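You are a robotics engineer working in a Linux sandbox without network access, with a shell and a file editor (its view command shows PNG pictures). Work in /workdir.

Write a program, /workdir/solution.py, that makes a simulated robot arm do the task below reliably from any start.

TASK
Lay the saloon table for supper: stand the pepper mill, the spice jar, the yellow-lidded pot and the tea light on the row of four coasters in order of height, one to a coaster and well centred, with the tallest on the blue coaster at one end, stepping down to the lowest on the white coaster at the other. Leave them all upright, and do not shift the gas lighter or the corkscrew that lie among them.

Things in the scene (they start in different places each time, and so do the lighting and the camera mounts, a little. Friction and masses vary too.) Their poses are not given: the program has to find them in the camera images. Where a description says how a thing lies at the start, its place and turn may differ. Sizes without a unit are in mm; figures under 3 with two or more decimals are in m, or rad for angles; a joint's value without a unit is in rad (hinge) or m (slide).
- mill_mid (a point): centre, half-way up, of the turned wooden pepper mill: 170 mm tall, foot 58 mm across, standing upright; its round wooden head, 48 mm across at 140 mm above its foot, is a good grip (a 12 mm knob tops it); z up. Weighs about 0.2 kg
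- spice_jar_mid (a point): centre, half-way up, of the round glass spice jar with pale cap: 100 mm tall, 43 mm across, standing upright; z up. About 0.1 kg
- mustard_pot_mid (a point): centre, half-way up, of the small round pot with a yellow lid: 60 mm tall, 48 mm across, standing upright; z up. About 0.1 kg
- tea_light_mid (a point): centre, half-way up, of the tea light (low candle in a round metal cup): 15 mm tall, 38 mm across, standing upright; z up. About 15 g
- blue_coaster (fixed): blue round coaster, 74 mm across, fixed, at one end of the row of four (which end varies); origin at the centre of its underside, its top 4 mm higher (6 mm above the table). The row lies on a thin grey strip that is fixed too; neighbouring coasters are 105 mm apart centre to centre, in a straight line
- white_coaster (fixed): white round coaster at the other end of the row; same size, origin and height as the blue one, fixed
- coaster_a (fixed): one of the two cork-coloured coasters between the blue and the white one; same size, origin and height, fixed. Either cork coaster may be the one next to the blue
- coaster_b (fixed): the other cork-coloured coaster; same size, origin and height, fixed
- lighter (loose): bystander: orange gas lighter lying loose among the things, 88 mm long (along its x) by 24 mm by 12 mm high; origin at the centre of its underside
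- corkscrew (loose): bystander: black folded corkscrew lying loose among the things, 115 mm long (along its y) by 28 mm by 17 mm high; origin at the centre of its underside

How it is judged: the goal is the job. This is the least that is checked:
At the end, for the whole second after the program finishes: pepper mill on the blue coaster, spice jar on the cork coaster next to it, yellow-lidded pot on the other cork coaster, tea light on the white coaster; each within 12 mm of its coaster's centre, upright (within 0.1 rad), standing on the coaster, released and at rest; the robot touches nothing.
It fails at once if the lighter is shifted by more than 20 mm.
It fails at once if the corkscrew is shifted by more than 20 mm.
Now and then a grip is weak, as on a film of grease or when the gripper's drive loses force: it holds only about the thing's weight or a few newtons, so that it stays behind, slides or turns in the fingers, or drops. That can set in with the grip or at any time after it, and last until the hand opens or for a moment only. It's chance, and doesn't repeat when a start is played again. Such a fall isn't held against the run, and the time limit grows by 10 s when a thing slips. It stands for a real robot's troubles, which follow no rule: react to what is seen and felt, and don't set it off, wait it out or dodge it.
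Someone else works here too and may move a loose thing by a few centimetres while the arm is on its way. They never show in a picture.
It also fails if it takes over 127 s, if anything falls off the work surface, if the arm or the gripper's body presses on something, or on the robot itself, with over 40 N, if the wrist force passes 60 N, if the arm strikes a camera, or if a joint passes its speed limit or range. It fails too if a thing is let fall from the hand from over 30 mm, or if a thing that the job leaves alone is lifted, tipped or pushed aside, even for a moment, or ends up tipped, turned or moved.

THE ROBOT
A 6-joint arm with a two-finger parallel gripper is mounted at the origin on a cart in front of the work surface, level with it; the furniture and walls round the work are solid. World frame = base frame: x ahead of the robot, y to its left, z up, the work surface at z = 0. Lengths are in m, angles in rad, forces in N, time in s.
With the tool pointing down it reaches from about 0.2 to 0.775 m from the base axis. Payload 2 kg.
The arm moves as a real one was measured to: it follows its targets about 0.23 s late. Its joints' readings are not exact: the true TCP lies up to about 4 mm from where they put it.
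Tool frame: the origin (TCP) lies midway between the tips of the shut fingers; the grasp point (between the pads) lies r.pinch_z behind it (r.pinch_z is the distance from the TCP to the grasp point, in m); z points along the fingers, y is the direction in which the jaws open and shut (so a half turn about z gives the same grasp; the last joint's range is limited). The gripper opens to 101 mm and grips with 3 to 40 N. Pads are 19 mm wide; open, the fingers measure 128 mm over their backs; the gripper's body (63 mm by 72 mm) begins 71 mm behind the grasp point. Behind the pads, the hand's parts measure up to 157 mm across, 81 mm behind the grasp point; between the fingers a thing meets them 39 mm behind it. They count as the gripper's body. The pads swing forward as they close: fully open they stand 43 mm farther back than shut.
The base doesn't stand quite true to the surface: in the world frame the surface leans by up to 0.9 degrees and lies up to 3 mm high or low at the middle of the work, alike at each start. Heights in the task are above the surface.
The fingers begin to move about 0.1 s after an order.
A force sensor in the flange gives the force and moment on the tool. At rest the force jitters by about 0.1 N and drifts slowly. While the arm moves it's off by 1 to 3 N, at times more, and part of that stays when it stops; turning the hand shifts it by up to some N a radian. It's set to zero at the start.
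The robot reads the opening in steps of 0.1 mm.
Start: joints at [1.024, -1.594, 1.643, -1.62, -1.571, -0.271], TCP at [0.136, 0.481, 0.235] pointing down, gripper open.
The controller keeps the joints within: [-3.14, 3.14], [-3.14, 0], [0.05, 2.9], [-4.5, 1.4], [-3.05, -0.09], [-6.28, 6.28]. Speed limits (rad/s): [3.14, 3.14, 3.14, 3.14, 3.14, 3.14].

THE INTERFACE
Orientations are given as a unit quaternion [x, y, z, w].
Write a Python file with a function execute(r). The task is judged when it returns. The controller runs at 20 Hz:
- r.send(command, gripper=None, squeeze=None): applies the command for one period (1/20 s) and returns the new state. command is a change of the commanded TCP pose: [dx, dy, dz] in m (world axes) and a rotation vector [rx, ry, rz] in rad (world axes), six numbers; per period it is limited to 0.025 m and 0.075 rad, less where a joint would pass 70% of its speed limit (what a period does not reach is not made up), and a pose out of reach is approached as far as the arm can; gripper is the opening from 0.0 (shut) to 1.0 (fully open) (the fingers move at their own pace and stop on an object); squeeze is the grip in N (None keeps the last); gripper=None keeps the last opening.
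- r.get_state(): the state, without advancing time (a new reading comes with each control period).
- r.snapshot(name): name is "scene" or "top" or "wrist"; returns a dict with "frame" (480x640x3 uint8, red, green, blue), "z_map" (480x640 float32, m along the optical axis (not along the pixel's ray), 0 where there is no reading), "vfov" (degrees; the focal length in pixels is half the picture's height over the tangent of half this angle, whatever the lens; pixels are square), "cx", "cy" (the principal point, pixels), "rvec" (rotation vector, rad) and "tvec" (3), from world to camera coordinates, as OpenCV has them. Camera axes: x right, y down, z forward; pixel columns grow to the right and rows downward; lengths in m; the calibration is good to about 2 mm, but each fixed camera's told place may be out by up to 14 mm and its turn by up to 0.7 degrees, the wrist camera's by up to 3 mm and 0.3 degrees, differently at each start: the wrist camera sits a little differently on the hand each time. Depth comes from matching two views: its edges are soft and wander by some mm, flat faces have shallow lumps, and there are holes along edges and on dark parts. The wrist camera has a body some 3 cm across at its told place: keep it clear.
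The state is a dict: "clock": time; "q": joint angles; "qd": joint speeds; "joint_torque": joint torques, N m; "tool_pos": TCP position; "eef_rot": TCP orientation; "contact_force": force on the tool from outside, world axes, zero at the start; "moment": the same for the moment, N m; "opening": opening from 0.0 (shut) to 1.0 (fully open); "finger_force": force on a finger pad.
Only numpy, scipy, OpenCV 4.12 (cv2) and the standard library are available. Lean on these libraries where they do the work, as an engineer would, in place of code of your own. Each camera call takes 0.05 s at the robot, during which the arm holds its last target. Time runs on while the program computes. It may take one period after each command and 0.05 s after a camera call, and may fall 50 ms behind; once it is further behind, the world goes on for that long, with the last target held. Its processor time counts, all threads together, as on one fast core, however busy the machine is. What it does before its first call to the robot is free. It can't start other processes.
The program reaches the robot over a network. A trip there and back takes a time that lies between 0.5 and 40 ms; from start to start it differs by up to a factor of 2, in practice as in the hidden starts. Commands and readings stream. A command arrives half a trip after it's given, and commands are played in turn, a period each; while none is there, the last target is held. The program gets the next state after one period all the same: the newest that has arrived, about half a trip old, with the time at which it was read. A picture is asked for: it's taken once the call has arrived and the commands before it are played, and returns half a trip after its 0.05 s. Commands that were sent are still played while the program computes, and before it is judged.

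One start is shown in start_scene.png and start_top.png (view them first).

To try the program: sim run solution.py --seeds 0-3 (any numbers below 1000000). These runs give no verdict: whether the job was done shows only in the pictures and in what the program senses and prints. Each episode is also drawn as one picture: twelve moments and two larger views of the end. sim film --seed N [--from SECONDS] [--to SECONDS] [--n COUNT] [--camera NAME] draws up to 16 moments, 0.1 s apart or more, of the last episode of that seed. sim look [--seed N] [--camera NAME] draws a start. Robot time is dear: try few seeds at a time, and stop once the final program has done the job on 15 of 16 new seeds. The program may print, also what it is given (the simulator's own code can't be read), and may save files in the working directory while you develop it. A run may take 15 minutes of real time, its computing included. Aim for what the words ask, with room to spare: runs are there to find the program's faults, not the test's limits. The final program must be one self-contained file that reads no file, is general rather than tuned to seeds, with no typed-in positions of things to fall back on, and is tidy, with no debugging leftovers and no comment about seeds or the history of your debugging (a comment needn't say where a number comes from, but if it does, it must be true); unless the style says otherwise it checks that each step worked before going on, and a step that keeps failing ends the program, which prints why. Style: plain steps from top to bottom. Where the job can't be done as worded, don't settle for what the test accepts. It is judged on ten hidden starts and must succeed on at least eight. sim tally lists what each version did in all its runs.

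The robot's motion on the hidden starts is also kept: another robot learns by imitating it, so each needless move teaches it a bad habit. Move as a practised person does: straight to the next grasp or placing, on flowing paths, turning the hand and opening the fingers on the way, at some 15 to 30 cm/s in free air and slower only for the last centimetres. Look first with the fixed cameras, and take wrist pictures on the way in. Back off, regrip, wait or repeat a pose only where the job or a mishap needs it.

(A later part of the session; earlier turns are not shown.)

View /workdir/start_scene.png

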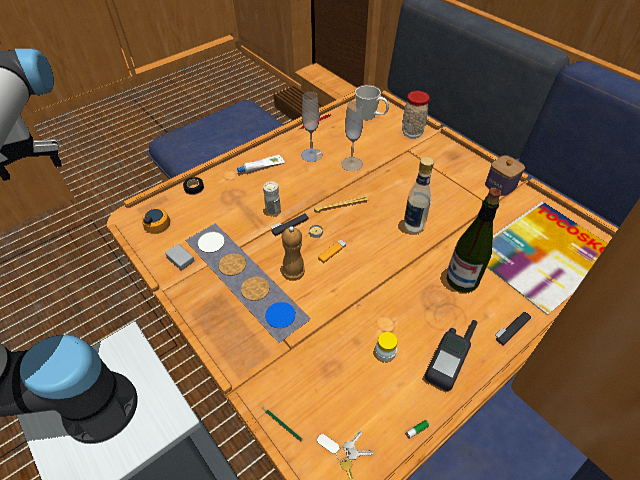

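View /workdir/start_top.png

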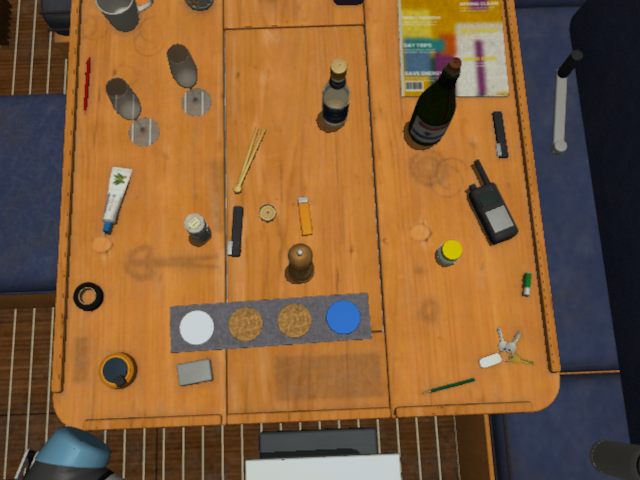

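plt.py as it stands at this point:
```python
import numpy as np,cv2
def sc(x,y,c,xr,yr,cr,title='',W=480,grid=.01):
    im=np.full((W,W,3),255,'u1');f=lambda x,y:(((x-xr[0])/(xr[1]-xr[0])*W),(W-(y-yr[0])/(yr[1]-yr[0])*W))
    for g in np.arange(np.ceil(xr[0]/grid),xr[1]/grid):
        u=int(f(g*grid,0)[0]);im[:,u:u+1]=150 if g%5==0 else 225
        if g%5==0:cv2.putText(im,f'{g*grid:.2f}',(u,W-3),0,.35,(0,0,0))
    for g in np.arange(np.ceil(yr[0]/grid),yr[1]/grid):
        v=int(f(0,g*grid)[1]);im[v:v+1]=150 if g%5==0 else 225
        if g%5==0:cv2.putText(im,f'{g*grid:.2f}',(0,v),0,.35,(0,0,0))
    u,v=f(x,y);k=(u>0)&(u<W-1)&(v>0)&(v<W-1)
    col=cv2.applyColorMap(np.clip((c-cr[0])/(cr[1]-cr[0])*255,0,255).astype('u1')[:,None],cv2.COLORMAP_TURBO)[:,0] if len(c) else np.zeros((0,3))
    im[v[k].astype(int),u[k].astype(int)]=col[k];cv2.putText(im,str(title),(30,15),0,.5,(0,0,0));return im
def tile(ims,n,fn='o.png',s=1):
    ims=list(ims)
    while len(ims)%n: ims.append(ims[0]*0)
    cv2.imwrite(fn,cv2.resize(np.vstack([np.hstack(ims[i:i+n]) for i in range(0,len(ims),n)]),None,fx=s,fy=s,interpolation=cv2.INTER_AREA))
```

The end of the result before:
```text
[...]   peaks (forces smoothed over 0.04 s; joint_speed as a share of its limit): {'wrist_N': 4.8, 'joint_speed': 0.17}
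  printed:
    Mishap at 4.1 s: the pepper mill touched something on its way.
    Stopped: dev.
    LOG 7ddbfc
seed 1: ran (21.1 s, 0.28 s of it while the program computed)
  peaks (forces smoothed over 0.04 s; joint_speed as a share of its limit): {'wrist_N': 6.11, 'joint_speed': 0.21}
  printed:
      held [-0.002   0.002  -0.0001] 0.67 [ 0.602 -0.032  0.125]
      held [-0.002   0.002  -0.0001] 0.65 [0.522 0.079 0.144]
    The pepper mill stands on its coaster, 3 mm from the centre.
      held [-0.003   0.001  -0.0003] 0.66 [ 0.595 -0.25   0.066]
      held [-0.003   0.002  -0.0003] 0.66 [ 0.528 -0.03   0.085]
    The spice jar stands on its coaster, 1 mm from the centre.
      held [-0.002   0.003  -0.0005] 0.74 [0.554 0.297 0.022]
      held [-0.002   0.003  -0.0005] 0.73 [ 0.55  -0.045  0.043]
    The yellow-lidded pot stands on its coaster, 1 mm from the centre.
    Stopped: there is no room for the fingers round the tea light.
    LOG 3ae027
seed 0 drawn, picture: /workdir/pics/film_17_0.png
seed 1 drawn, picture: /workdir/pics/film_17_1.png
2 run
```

```bash
cd /workdir; cat > lg.py <<'E'
import pickle,sys,numpy as np
np.set_printoptions(precision=4,suppress=True,linewidth=220,sign=' ')
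log,pics=pickle.load(open(f'data/run{sys.argv[1]}.pkl','rb'));a,b=float(sys.argv[2]),float(sys.argv[3])
prev=None
for c,g,s in log:
    if a<=s['clock']<=b and prev: print(f"{s['clock']:.2f}",s['tool_pos'],f"v={np.linalg.norm(s['tool_pos']-prev['tool_pos'])/(s['clock']-prev['clock']+1e-9):.3f}",f"g={g:.2f} o={s['opening']*101:.1f} ff={s['finger_force']:.1f}",s['contact_force'].round(1),s['moment'].round(2))
    prev=s
print([(n[0],round(s['clock'],2)) for n,s,p in pics])
E
python3 lg.py 0 1.5 4.6; python3 lg.py 1 4.4 7.6
cat > pv.py <<'E'
import pickle,sys,cv2
from plt import *
log,pics=pickle.load(open(f'data/run{sys.argv[1]}.pkl','rb'));a,b=float(sys.argv[2]),float(sys.argv[3])
I=[cv2.putText(p['frame'][...,::-1].copy(),f"{s['clock']:.2f}",(5,30),0,1,(255,255,255),2) for n,s,p in pics if a<=s['clock']<=b]
tile(I,4 if len(I)<17 else 6,s=.75 if len(I)<17 else .5)
E
python3 pv.py 1 0 30
```

View /workdir/o.png

```text
1.52 [ 0.3038  0.3898  0.2182] v=0.269 g=1.00 o=101.0 ff=0.0 [-1.3  1.2  0.4] [ 0.01  0.03  0.  ]
1.57 [ 0.3155  0.3833  0.2171] v=0.269 g=1.00 o=101.0 ff=0.0 [-1.1  0.8 -0.2] [ 0.    0.01 -0.  ]
1.62 [ 0.3273  0.3768  0.2159] v=0.269 g=1.00 o=101.0 ff=0.0 [-0.1  1.5  1.5] [ 0.02  0.    0.01]
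1.76 [ 0.3602  0.3587  0.2126] v=0.283 g=1.00 o=101.0 ff=0.0 [ 0.4  0.5 -1.4] [-0.06 -0.17  0.02]
1.81 [ 0.3707  0.3527  0.2115] v=0.243 g=1.00 o=101.0 ff=0.0 [-0.8  1.  -1.1] [-0.01  0.01  0.01]
1.86 [ 0.381   0.3469  0.2104] v=0.238 g=1.00 o=101.0 ff=0.0 [ 0.5 -1.  -0.4] [ 0.04  0.05  0.01]
1.91 [ 0.3919  0.3406  0.209 ] v=0.253 g=1.00 o=101.0 ff=0.0 [ 0.3 -0.3  0.2] [ 0.01  0.02 -0.  ]
1.96 [ 0.4029  0.3342  0.2076] v=0.257 g=1.00 o=101.0 ff=0.0 [ 0.9 -1.  -0.3] [ 0.02  0.02  0.01]
2.01 [ 0.414   0.3277  0.2061] v=0.259 g=1.00 o=101.0 ff=0.0 [ 0.4 -0.4  0.1] [ 0.01  0.02  0.  ]
2.06 [ 0.4252  0.3213  0.2046] v=0.259 g=1.00 o=101.0 ff=0.0 [-0.1  0.4  0.1] [-0.01  0.01  0.01]
2.11 [ 0.4364  0.3148  0.2031] v=0.261 g=1.00 o=101.0 ff=0.0 [-0.5  0.6  0.2] [ 0.  0.  0.]
2.16 [ 0.4477  0.3083  0.2017] v=0.262 g=1.00 o=101.0 ff=0.0 [-1.5  0.6 -0.8] [ 0.    0.01 -0.01]
2.21 [ 0.4591  0.3019  0.2004] v=0.263 g=1.00 o=101.0 ff=0.0 [-2.7  0.1  0.1] [ 0.01  0.02  0.01]
2.34 [ 0.4914  0.2838  0.1969] v=0.279 g=1.00 o=101.0 ff=0.0 [ 1.4  0.9 -0.2] [-0.06 -0.17  0.01]
2.39 [ 0.5018  0.2778  0.1956] v=0.241 g=1.00 o=101.0 ff=0.0 [-0.9 -0.8 -1. ] [-0.03  0.02  0.01]
2.44 [ 0.512   0.2724  0.1944] v=0.232 g=1.00 o=101.0 ff=0.0 [-0.5  1.4 -1.2] [-0.01  0.02  0.01]
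2.49 [ 0.5223  0.2672  0.1928] v=0.234 g=1.00 o=101.0 ff=0.0 [-1.2 -0.1 -0.6] [-0.05 -0.06  0.  ]
2.54 [ 0.5318  0.2627  0.1906] v=0.214 g=1.00 o=101.0 ff=0.0 [-1.7 -0.4  0.6] [-0.06 -0.09 -0.02]
2.59 [ 0.5398  0.2589  0.1877] v=0.186 g=0.75 o=101.0 ff=0.0 [-0.6 -0.3  0.4] [-0.05 -0.11 -0.01]
2.72 [ 0.5536  0.2529  0.1753] v=0.156 g=0.75 o=98.4 ff=0.0 [ 0.8  1.7 -1.4] [-0.03 -0.08 -0.01]
2.77 [ 0.5567  0.2515  0.1691] v=0.142 g=0.75 o=94.7 ff=0.0 [ 1.3  1.5 -0.8] [-0.04 -0.04 -0.01]
2.82 [ 0.5593  0.2506  0.1627] v=0.139 g=0.75 o=90.3 ff=0.0 [ 0.6  0.3  0.5] [-0.01 -0.05  0.  ]
2.87 [ 0.5609  0.25    0.1556] v=0.146 g=0.75 o=85.0 ff=0.0 [ 0.1 -0.8  0.3] [-0.02 -0.04  0.  ]
2.92 [ 0.5619  0.2497  0.1488] v=0.137 g=0.75 o=78.8 ff=0.0 [ 1.2  0.2 -0.5] [-0.   -0.02  0.  ]
2.97 [ 0.5626  0.2495  0.1429] v=0.119 g=0.75 o=76.0 ff=0.0 [ 0.4  0.6  0.7] [-0.   -0.01 -0.  ]
3.02 [ 0.5631  0.2494  0.1377] v=0.105 g=0.75 o=76.0 ff=0.0 [-0.8 -1.6  0.9] [ 0.   -0.02 -0.  ]
3.07 [ 0.5635  0.2494  0.1333] v=0.088 g=0.75 o=76.0 ff=0.0 [ 0.1  0.6  0.1] [-0.01 -0.02 -0.  ]
3.12 [ 0.5638  0.2494  0.1296] v=0.075 g=0.75 o=76.0 ff=0.0 [ 0.5  0.  -0.5] [ 0.01 -0.01 -0.01]
3.17 [ 0.564   0.2494  0.1265] v=0.063 g=0.75 o=76.0 ff=0.0 [-0.6  0.  -0.8] [-0.   -0.02 -0.  ]
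3.22 [ 0.5641  0.2494  0.1238] v=0.053 g=0.75 o=76.0 ff=0.0 [-0.2 -0.6  0.6] [ 0.02 -0.01  0.01]
3.27 [ 0.5642  0.2494  0.1216] v=0.044 g=0.75 o=76.0 ff=0.0 [ 0.2  0.1  0.6] [ 0.    0.01 -0.  ]
3.32 [ 0.5644  0.2494  0.1198] v=0.036 g=0.75 o=76.0 ff=0.0 [ 0.3 -0.8 -0.1] [ 0.01  0.01  0.  ]
3.37 [ 0.5644  0.2494  0.1183] v=0.030 g=0.75 o=76.0 ff=0.0 [-0.4 -0.7  0. ] [-0.01  0.   -0.01]
3.42 [ 0.5644  0.2494  0.1173] v=0.020 g=0.75 o=76.0 ff=0.0 [-0.5  0.1  0.2] [-0.    0.   -0.01]
3.54 [ 0.5645  0.2494  0.1161] v=0.009 g=0.00 o=76.0 ff=0.0 [-0.3  0.2 -0.1] [ 0.01  0.01 -0.  ]
3.59 [ 0.5645  0.2494  0.1159] v=0.004 g=0.00 o=76.0 ff=0.0 [-0.5  0.5  0.1] [ 0.01  0.01 -0.  ]
3.64 [ 0.5645  0.2494  0.1158] v=0.002 g=0.00 o=74.0 ff=0.0 [-0.4  0.1 -0.3] [ 0.02 -0.    0.  ]
3.69 [ 0.5645  0.2494  0.1157] v=0.002 g=0.00 o=67.8 ff=0.0 [-0.2  0.2 -0.3] [-0.    0.01  0.01]
3.74 [ 0.5645  0.2494  0.1157] v=0.001 g=0.00 o=61.5 ff=0.0 [-0.5  0.1 -0.1] [ 0.02  0.01 -0.  ]
3.79 [ 0.5645  0.2494  0.1157] v=0.001 g=0.00 o=55.0 ff=0.0 [-0.2  0.3 -0.1] [ 0.01  0.    0.  ]
3.84 [ 0.5646  0.2494  0.1157] v=0.001 g=0.00 o=48.7 ff=1.9 [-1.2  0.1  1.9] [ 0.1   0.32 -0.01]
3.89 [ 0.5648  0.2495  0.116 ] v=0.009 g=0.00 o=47.6 ff=18.6 [-1.1  0.1  4.3] [-0.01  0.44 -0.  ]
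3.94 [ 0.5647  0.2495  0.116 ] v=0.001 g=0.00 o=47.6 ff=18.6 [-0.9  0.2  4.5] [ 0.01  0.32  0.  ]
3.99 [ 0.5647  0.2495  0.116 ] v=0.000 g=0.00 o=47.6 ff=18.6 [-0.7  0.4  4.7] [-0.    0.32  0.01]
4.04 [ 0.5647  0.2495  0.1161] v=0.001 g=0.00 o=47.6 ff=18.6 [-0.6  0.3  3.5] [ 0.02  0.28 -0.  ]
4.09 [ 0.5644  0.2494  0.1165] v=0.009 g=0.00 o=47.5 ff=20.1 [-0.1  0.3 -2.7] [ 0.03 -0.03 -0.01]
4.14 [ 0.5643  0.2493  0.1179] v=0.030 g=0.00 o=47.5 ff=20.1 [-0.3 -0.9 -3.4] [ 0.02  0.01  0.  ]
4.19 [ 0.5643  0.2492  0.1207] v=0.056 g=0.00 o=47.5 ff=20.2 [ 0.  -0.8 -1.4] [-0.03  0.05  0.  ]
4.24 [ 0.5647  0.2493  0.1222] v=0.031 g=0.00 o=47.5 ff=20.2 [ 0.2 -0.1 -0.5] [-0.02 -0.05  0.  ]
4.29 [ 0.5646  0.2493  0.1214] v=0.017 g=0.00 o=47.5 ff=20.1 [-0.3  0.3 -2.1] [ 0.02 -0.02 -0.01]
4.34 [ 0.5644  0.2493  0.12  ] v=0.027 g=0.00 o=47.5 ff=20.1 [-0.4 -0.  -2.7] [ 0.03  0.01 -0.  ]
4.39 [ 0.5643  0.2493  0.1189] v=0.023 g=0.00 o=47.5 ff=20.1 [-0.5  0.3 -2.4] [-0.02  0.    0.01]
4.44 [ 0.5643  0.2493  0.118 ] v=0.017 g=0.00 o=47.5 ff=20.1 [-0.  -0.1 -2.2] [-0.03  0.01  0.01]
4.49 [ 0.5643  0.2493  0.1175] v=0.012 g=0.00 o=47.5 ff=20.1 [-0.2  0.4 -2.3] [-0.01 -0.01  0.01]
4.54 [ 0.5643  0.2494  0.1171] v=0.008 g=0.00 o=47.5 ff=20.1 [-0.1  0.3 -1.9] [ 0.02  0.   -0.01]
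4.59 [ 0.5643  0.2494  0.1168] v=0.005 g=0.00 o=47.5 ff=20.1 [ 0.2  0.2 -2.1] [ 0.02 -0.    0.  ]
[('w', 0.07), ('t', 0.14), ('s', 0.29), ('w', 1.71), ('w', 2.29), ('w', 2.67), ('w', 3.49)]
4.41 [ 0.6031 -0.0318  0.1139] v=0.001 g=0.00 o=53.9 ff=0.3 [-0.2  0.2  0.4] [-0.03 -0.1  -0.  ]
4.46 [ 0.6031 -0.0319  0.1139] v=0.002 g=0.00 o=47.9 ff=9.2 [-0.4  0.1  7.3] [-0.04 -0.18  0.01]
4.51 [ 0.6033 -0.0319  0.1142] v=0.007 g=0.00 o=47.2 ff=18.7 [-0.2 -0.   4.1] [-0.    0.17  0.01]
4.56 [ 0.6033 -0.0319  0.1143] v=0.000 g=0.00 o=47.2 ff=18.7 [-0.1  0.2  4.1] [-0.02  0.13 -0.  ]
4.61 [ 0.6033 -0.0319  0.1142] v=0.000 g=0.00 o=47.2 ff=18.7 [-0.1  0.1  3.9] [-0.    0.13  0.  ]
4.66 [ 0.6032 -0.0319  0.1143] v=0.002 g=0.00 o=47.2 ff=18.9 [ 0.2 -0.2  1.9] [-0.01  0.1   0.  ]
4.71 [ 0.603  -0.0318  0.1148] v=0.012 g=0.00 o=47.2 ff=20.2 [ 0.3 -0.7 -2.9] [-0.02  0.02  0.  ]
4.76 [ 0.6028 -0.0317  0.1166] v=0.035 g=0.00 o=47.2 ff=20.2 [ 0.5 -0.4 -2.8] [ 0.01  0.   -0.01]
4.81 [ 0.6026 -0.0316  0.1199] v=0.066 g=0.00 o=47.2 ff=20.2 [ 0.3  0.2 -2.5] [-0.03 -0.02 -0.01]
4.93 [ 0.6004 -0.0299  0.1313] v=0.094 g=0.00 o=47.2 ff=20.3 [-0.3 -0.1 -1.7] [-0.02  0.02 -0.  ]
4.98 [ 0.5987 -0.0287  0.1346] v=0.079 g=0.00 o=47.2 ff=20.3 [ 0.3 -1.5 -0.8] [-0.1  -0.16 -0.01]
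5.03 [ 0.5956 -0.0266  0.1369] v=0.088 g=0.00 o=47.2 ff=20.3 [ 0.7 -1.  -1. ] [-0.13 -0.16 -0.01]
5.08 [ 0.591  -0.0233  0.1385] v=0.117 g=0.00 o=47.2 ff=20.3 [ 0.2  0.1 -1.7] [-0.13 -0.12 -0.01]
5.13 [ 0.5852 -0.0188  0.1395] v=0.149 g=0.00 o=47.2 ff=20.3 [ 1.7 -0.6 -1.4] [-0.14 -0.09 -0.  ]
5.18 [ 0.5784 -0.0131  0.1402] v=0.178 g=0.00 o=47.2 ff=20.3 [ 0.7 -0.6 -0.7] [-0.09 -0.05 -0.  ]
5.23 [ 0.5713 -0.0065  0.1407] v=0.195 g=0.00 o=47.2 ff=20.3 [ 0.9  1.4 -2.5] [-0.06 -0.    0.01]
5.28 [ 0.5642  0.0008  0.141 ] v=0.204 g=0.00 o=47.2 ff=20.3 [-0.6 -1.3 -2.8] [-0.07  0.03  0.  ]
5.33 [ 0.5574  0.0087  0.1412] v=0.209 g=0.00 o=47.2 ff=20.3 [-1. -1. -2.] [-0.06  0.04 -0.  ]
5.38 [ 0.5509  0.0171  0.1413] v=0.212 g=0.00 o=47.2 ff=20.3 [-0.7 -1.3 -3.4] [-0.04  0.04  0.  ]
5.43 [ 0.5449  0.026   0.1414] v=0.214 g=0.00 o=47.2 ff=20.3 [ 0.4 -0.6 -3.4] [-0.06  0.07 -0.01]
5.48 [ 0.5395  0.0353  0.1414] v=0.215 g=0.00 o=47.2 ff=20.3 [-0.2  0.1 -1.8] [-0.04  0.07 -0.  ]
5.53 [ 0.5347  0.0449  0.1414] v=0.216 g=0.00 o=47.2 ff=20.3 [ 0.7 -0.4 -1.1] [-0.03  0.06 -0.  ]
5.58 [ 0.5305  0.0548  0.1414] v=0.216 g=0.00 o=47.2 ff=20.3 [ 0.7  0.2 -2.4] [-0.04  0.07 -0.  ]
5.63 [ 0.527   0.0651  0.1414] v=0.216 g=0.00 o=47.2 ff=20.3 [ 0.7  1.1 -1.7] [-0.02  0.06  0.  ]
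5.68 [ 0.5241  0.0755  0.1413] v=0.216 g=0.00 o=47.2 ff=20.3 [ 0.   0.1 -3. ] [-0.01  0.05  0.  ]
5.80 [ 0.52    0.1001  0.1412] v=0.214 g=0.00 o=47.2 ff=20.2 [ 0.3  1.  -2.3] [ 0.19  0.04 -0.  ]
5.85 [ 0.5191  0.1089  0.1412] v=0.176 g=0.00 o=47.2 ff=20.2 [-0.2  0.5 -2. ] [ 0.12  0.03 -0.01]
5.90 [ 0.5185  0.1165  0.1408] v=0.154 g=0.00 o=47.2 ff=20.2 [-0.9  1.1 -1.9] [ 0.11  0.03  0.01]
5.95 [ 0.5183  0.1232  0.14  ] v=0.135 g=0.00 o=47.2 ff=20.3 [-1.1  0.7 -2.2] [ 0.09  0.02 -0.01]
6.00 [ 0.5181  0.1287  0.1385] v=0.113 g=0.00 o=47.2 ff=20.3 [-1.2 -0.7 -0.9] [ 0.12  0.   -0.01]
6.05 [ 0.518   0.1327  0.1362] v=0.092 g=0.00 o=47.2 ff=20.2 [ 0.7 -0.  -0.8] [ 0.16 -0.02 -0.  ]
6.10 [ 0.5179  0.1354  0.1337] v=0.075 g=0.00 o=47.2 ff=20.2 [-0.2  0.9 -1.5] [ 0.12  0.    0.01]
6.15 [ 0.5177  0.1372  0.1311] v=0.063 g=0.00 o=47.2 ff=20.2 [ 0.2  0.6 -2. ] [ 0.06  0.02  0.02]
6.20 [ 0.5177  0.1384  0.1289] v=0.051 g=0.00 o=47.2 ff=20.3 [-0.4  0.8 -1.4] [-0.    0.01  0.01]
6.25 [ 0.5177  0.1392  0.1268] v=0.044 g=0.00 o=47.2 ff=20.3 [-0.   0.9 -1.1] [ 0.02  0.    0.  ]
6.30 [ 0.5177  0.1397  0.1251] v=0.037 g=0.00 o=47.2 ff=20.2 [ 0.2  0.2 -2.2] [ 0.05 -0.01 -0.  ]
6.35 [ 0.5176  0.1401  0.1235] v=0.031 g=0.00 o=47.2 ff=20.2 [-0.4 -0.  -2.4] [ 0.02 -0.    0.01]
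6.40 [ 0.5176  0.1403  0.1224] v=0.023 g=0.00 o=47.2 ff=20.3 [-0.1  0.4 -1.4] [-0.01 -0.01  0.  ]
6.45 [ 0.5176  0.1404  0.1217] v=0.015 g=0.00 o=47.2 ff=20.3 [ 0.2  0.  -2. ] [ 0.    0.    0.01]
6.50 [ 0.5176  0.1405  0.1213] v=0.009 g=0.00 o=47.2 ff=20.4 [ 0.5 -0.2  0.9] [-0.02 -0.03 -0.01]
6.55 [ 0.5177  0.1406  0.1212] v=0.004 g=0.75 o=47.2 ff=20.4 [ 0.2  0.3  2.7] [ 0.02  0.18  0.  ]
6.60 [ 0.5178  0.1407  0.1212] v=0.002 g=0.75 o=47.2 ff=20.5 [ 0.1  0.3  3.5] [ 0.03  0.26 -0.  ]
6.65 [ 0.5177  0.1407  0.121 ] v=0.004 g=0.75 o=50.2 ff=0.0 [ 0.1  0.1  0.3] [-0.01  0.02 -0.  ]
6.70 [ 0.5177  0.1407  0.1209] v=0.003 g=0.75 o=56.4 ff=0.0 [ 0.  -0.1  0.5] [ 0.01  0.02 -0.01]
6.75 [ 0.5177  0.1407  0.1208] v=0.001 g=0.75 o=62.9 ff=0.0 [ 0.3  0.3  0.6] [ 0.    0.01  0.  ]
6.87 [ 0.5177  0.1407  0.1208] v=0.000 g=0.75 o=75.8 ff=0.0 [ 0.3  0.2  0.3] [ 0.   -0.01 -0.  ]
6.92 [ 0.5176  0.1407  0.1208] v=0.002 g=0.75 o=75.9 ff=0.0 [-0.2  0.4 -0.3] [-0.    0.   -0.01]
6.97 [ 0.5176  0.1407  0.1216] v=0.016 g=0.75 o=76.0 ff=0.0 [-0.1  0.5  0.3] [ 0.01  0.01 -0.01]
7.02 [ 0.5176  0.1407  0.1236] v=0.040 g=0.75 o=76.0 ff=0.0 [ 0.2 -0.1 -0.7] [-0.01 -0.01  0.  ]
7.07 [ 0.5176  0.1407  0.127 ] v=0.068 g=0.75 o=76.0 ff=0.0 [ 0.5 -0.5 -1.1] [-0.02  0.   -0.  ]
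7.12 [ 0.5177  0.1406  0.132 ] v=0.099 g=0.75 o=76.0 ff=0.0 [-1.   1.9 -0.3] [-0.  0.  0.]
7.17 [ 0.5179  0.1405  0.1386] v=0.133 g=0.75 o=76.0 ff=0.0 [-0.6  1.6 -1.6] [ 0.01  0.01  0.01]
7.22 [ 0.5181  0.1403  0.1468] v=0.164 g=0.75 o=76.0 ff=0.0 [ 0.3  0.9 -1.6] [ 0.02 -0.01  0.  ]
7.27 [ 0.5184  0.1395  0.1558] v=0.181 g=0.75 o=76.0 ff=0.0 [ 0.2 -0.9 -0.5] [ 0.04 -0.    0.  ]
7.32 [ 0.5185  0.1381  0.1644] v=0.174 g=0.75 o=76.0 ff=0.0 [-0.5 -0.7  0.4] [ 0.05 -0.01 -0.  ]
7.37 [ 0.5185  0.1359  0.1717] v=0.152 g=0.75 o=76.0 ff=0.0 [-1.   0.1  1.3] [ 0.05 -0.01 -0.  ]
7.42 [ 0.5183  0.1329  0.1775] v=0.131 g=0.75 o=76.0 ff=0.0 [-0.1  0.5  0.1] [ 0.07  0.    0.01]
7.47 [ 0.5181  0.1287  0.1819] v=0.121 g=0.75 o=76.0 ff=0.0 [ 0.8  0.3  1.7] [ 0.08  0.01 -0.01]
7.52 [ 0.5179  0.1231  0.185 ] v=0.129 g=0.75 o=76.0 ff=0.0 [-0.4  1.   0.9] [ 0.12  0.01 -0.  ]
7.57 [ 0.5178  0.1158  0.1869] v=0.151 g=0.75 o=76.0 ff=0.0 [-0.9  0.6  0.1] [ 0.12  0.02  0.01]
[('w', 0.06), ('t', 0.13), ('s', 0.28), ('w', 2.35), ('w', 2.92), ('w', 3.34), ('w', 4.11), ('w', 4.88), ('w', 5.75), ('w', 6.82), ('w', 8.08), ('w', 8.61), ('w', 9.03), ('w', 9.74), ('w', 10.52), ('w', 11.78), ('w', 12.85), ('w', 13.93), ('w', 14.54), ('w', 14.91), ('w', 15.68), ('w', 16.45), ('w', 18.72), ('w', 19.79)]
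```

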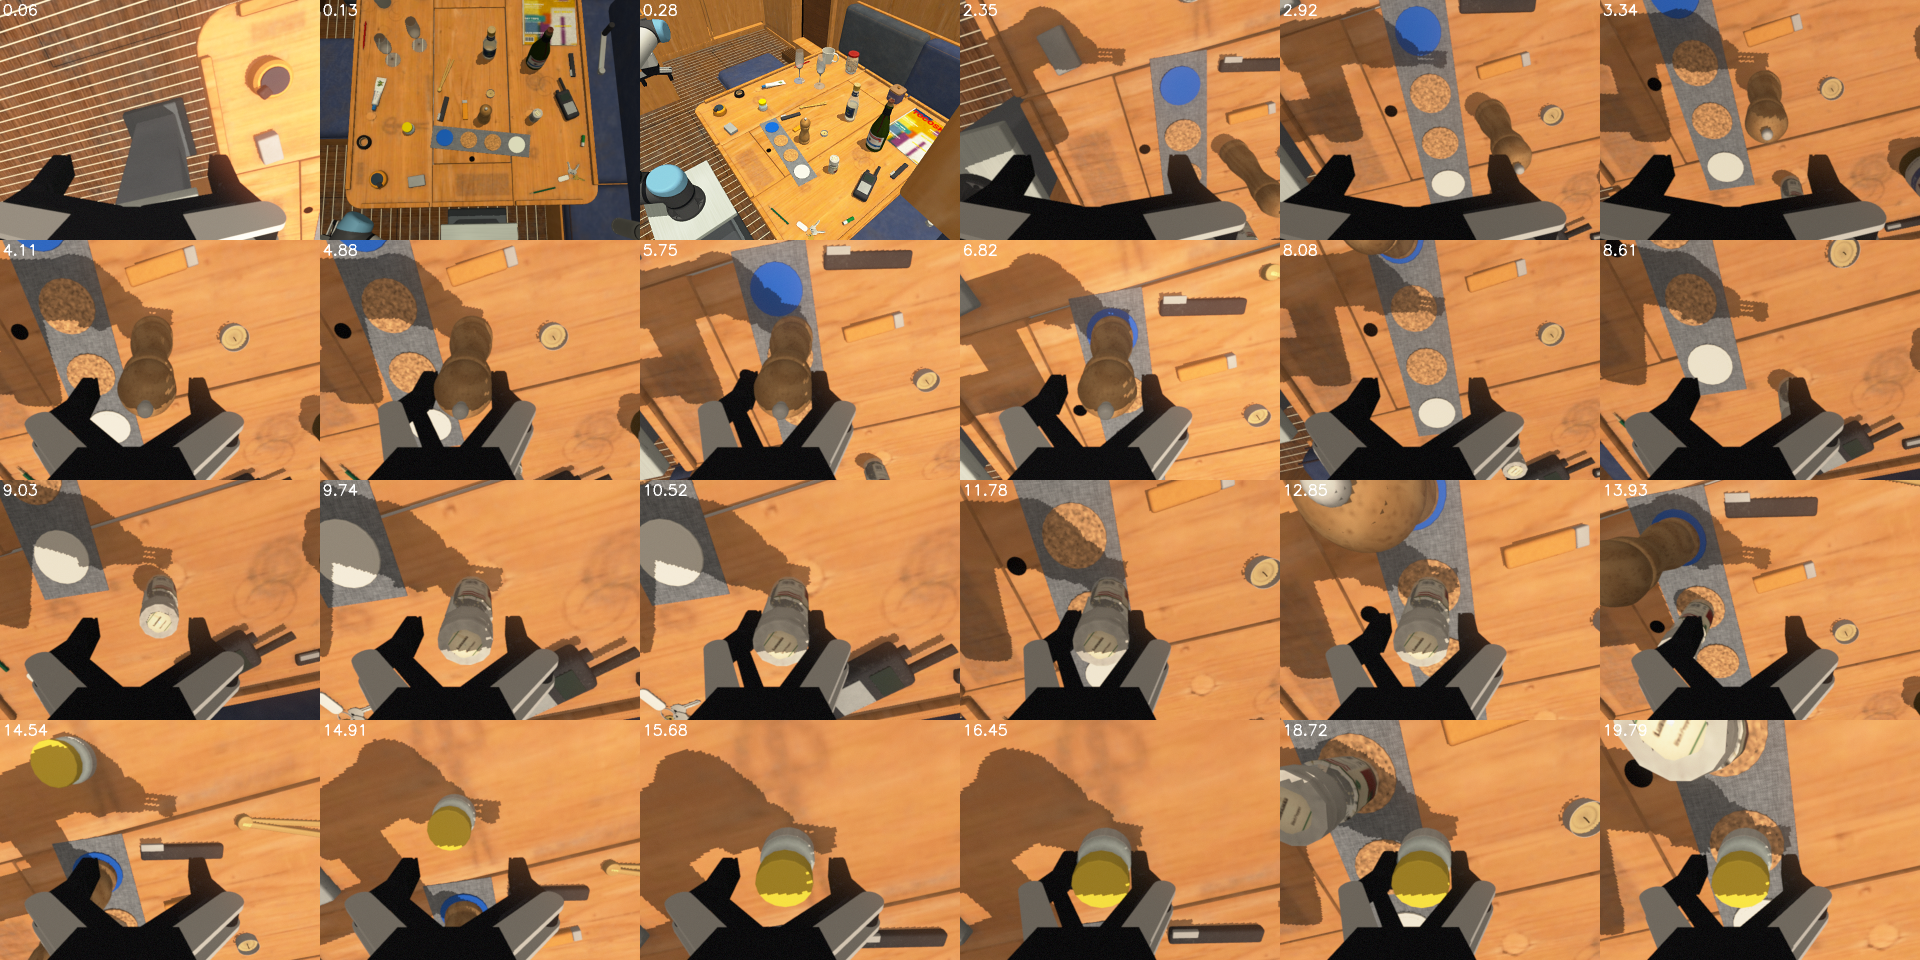

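```bash
cd /workdir; cat > replay.py <<'E'
import pickle,sys,numpy as np,solution as S
from plt import *
np.set_printoptions(precision=3,suppress=True,linewidth=220)
log,pics=pickle.load(open(f'data/run{sys.argv[1]}.pkl','rb'))
class R:
    i=k=0;s=pics[0][1]
    def get_state(s):return s.s
    def send(s,*a,**k):s.s=log[s.i][2];s.i+=1;return s.s
    def snapshot(s,n):s.k+=1;assert pics[s.k-1][0]==n;s.s=pics[s.k-1][1];return pics[s.k-1][2]
I=[];lk=S.Table.look
def look(T,arm,*a,**k):
    o=lk(T,arm,*a,**k);print(round(arm.r.s['clock'],2),[t.name[:4] for t in o[1]],[t.xy for t in T.things],T.row[0],T.row[3])
    p=T.obstacles(None);I.append(cv2.erode(sc(-p[:,1],p[:,0],p[:,2],(-.4,.4),(0.1,.9),(0,.05),round(arm.r.s['clock'],2),W=480,grid=.1),np.ones((2,2)))[30:330]);return o
S.Table.look=look
try:S.execute(R())
finally:tile(I,4)
E
python3 replay.py 1
```

View /workdir/o.png

```text
2.35 [] [array([ 0.6  , -0.034]), array([ 0.592, -0.248]), array([0.554, 0.292]), array([ 0.709, -0.061])] [0.515 0.142] [ 0.477 -0.17 ]
2.92 ['tea '] [array([ 0.6  , -0.035]), array([ 0.593, -0.249]), array([0.553, 0.291]), array([ 0.708, -0.061])] [0.515 0.141] [ 0.478 -0.172]
3.34 ['pepp', 'tea '] [array([ 0.602, -0.032]), array([ 0.593, -0.249]), array([0.553, 0.291]), array([ 0.71 , -0.065])] [0.515 0.141] [ 0.478 -0.172]
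4.11 ['pepp', 'tea '] [array([ 0.603, -0.031]), array([ 0.593, -0.249]), array([0.553, 0.291]), array([ 0.71 , -0.065])] [0.515 0.142] [ 0.478 -0.171]
4.88 ['tea '] [array([ 0.602, -0.032]), array([ 0.593, -0.249]), array([0.553, 0.291]), array([ 0.71 , -0.065])] [0.515 0.142] [ 0.478 -0.171]
  held [-0.002  0.002 -0.   ] 0.67 [ 0.602 -0.032  0.125]
5.75 ['tea '] [array([0.526, 0.066]), array([ 0.593, -0.248]), array([0.553, 0.292]), array([ 0.712, -0.067])] [0.515 0.143] [ 0.478 -0.17 ]
  held [-0.002  0.002 -0.   ] 0.65 [0.522 0.079 0.144]
6.82 ['pepp', 'tea '] [array([0.518, 0.142]), array([ 0.593, -0.248]), array([0.553, 0.292]), array([ 0.712, -0.069])] [0.515 0.143] [ 0.478 -0.17 ]
The pepper mill stands on its coaster, 3 mm from the centre.
8.08 ['spic', 'tea '] [array([0.518, 0.14 ]), array([ 0.596, -0.249]), array([0.553, 0.291]), array([ 0.712, -0.066])] [0.515 0.141] [ 0.478 -0.172]
8.61 ['tea '] [array([0.518, 0.14 ]), array([ 0.596, -0.25 ]), array([0.553, 0.291]), array([ 0.711, -0.066])] [0.515 0.141] [ 0.478 -0.172]
9.03 ['spic'] [array([0.518, 0.14 ]), array([ 0.596, -0.251]), array([0.553, 0.291]), array([ 0.711, -0.066])] [0.515 0.141] [ 0.478 -0.172]
9.74 ['spic'] [array([0.518, 0.14 ]), array([ 0.596, -0.251]), array([0.553, 0.291]), array([ 0.711, -0.066])] [0.515 0.141] [ 0.478 -0.172]
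10.52 [] [array([0.518, 0.14 ]), array([ 0.595, -0.25 ]), array([0.553, 0.291]), array([ 0.711, -0.066])] [0.515 0.141] [ 0.478 -0.172]
  held [-0.003  0.001 -0.   ] 0.66 [ 0.595 -0.25   0.066]
11.78 ['tea '] [array([0.518, 0.141]), array([ 0.532, -0.043]), array([0.553, 0.292]), array([ 0.707, -0.062])] [0.515 0.142] [ 0.478 -0.171]
  held [-0.003  0.002 -0.   ] 0.66 [ 0.528 -0.03   0.085]
12.85 ['spic'] [array([0.518, 0.141]), array([0.502, 0.036]), array([0.553, 0.292]), array([ 0.707, -0.062])] [0.515 0.142] [ 0.478 -0.171]
The spice jar stands on its coaster, 1 mm from the centre.
13.93 ['tea '] [array([0.518, 0.142]), array([0.502, 0.037]), array([0.553, 0.293]), array([ 0.711, -0.068])] [0.515 0.143] [ 0.478 -0.17 ]
14.54 ['yell', 'tea '] [array([0.518, 0.143]), array([0.502, 0.038]), array([0.555, 0.297]), array([ 0.71 , -0.071])] [0.515 0.144] [ 0.478 -0.169]
14.91 ['yell'] [array([0.518, 0.144]), array([0.502, 0.039]), array([0.554, 0.298]), array([ 0.71, -0.07])] [0.515 0.145] [ 0.478 -0.168]
15.68 ['yell'] [array([0.518, 0.144]), array([0.502, 0.039]), array([0.554, 0.299]), array([ 0.71, -0.07])] [0.515 0.145] [ 0.478 -0.168]
16.45 [] [array([0.518, 0.144]), array([0.502, 0.039]), array([0.554, 0.297]), array([ 0.71, -0.07])] [0.515 0.145] [ 0.478 -0.168]
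  held [-0.002  0.003 -0.001] 0.74 [0.554 0.297 0.022]
18.72 ['tea '] [array([0.518, 0.141]), array([0.502, 0.036]), array([ 0.564, -0.041]), array([ 0.707, -0.062])] [0.515 0.142] [ 0.478 -0.171]
  held [-0.002  0.003 -0.001] 0.73 [ 0.55  -0.045  0.043]
19.79 ['yell'] [array([0.518, 0.14 ]), array([0.502, 0.035]), array([ 0.49 , -0.067]), array([ 0.707, -0.063])] [0.515 0.141] [ 0.478 -0.172]
The yellow-lidded pot stands on its coaster, 1 mm from the centre.
Stopped: there is no room for the fingers round the tea light.
```

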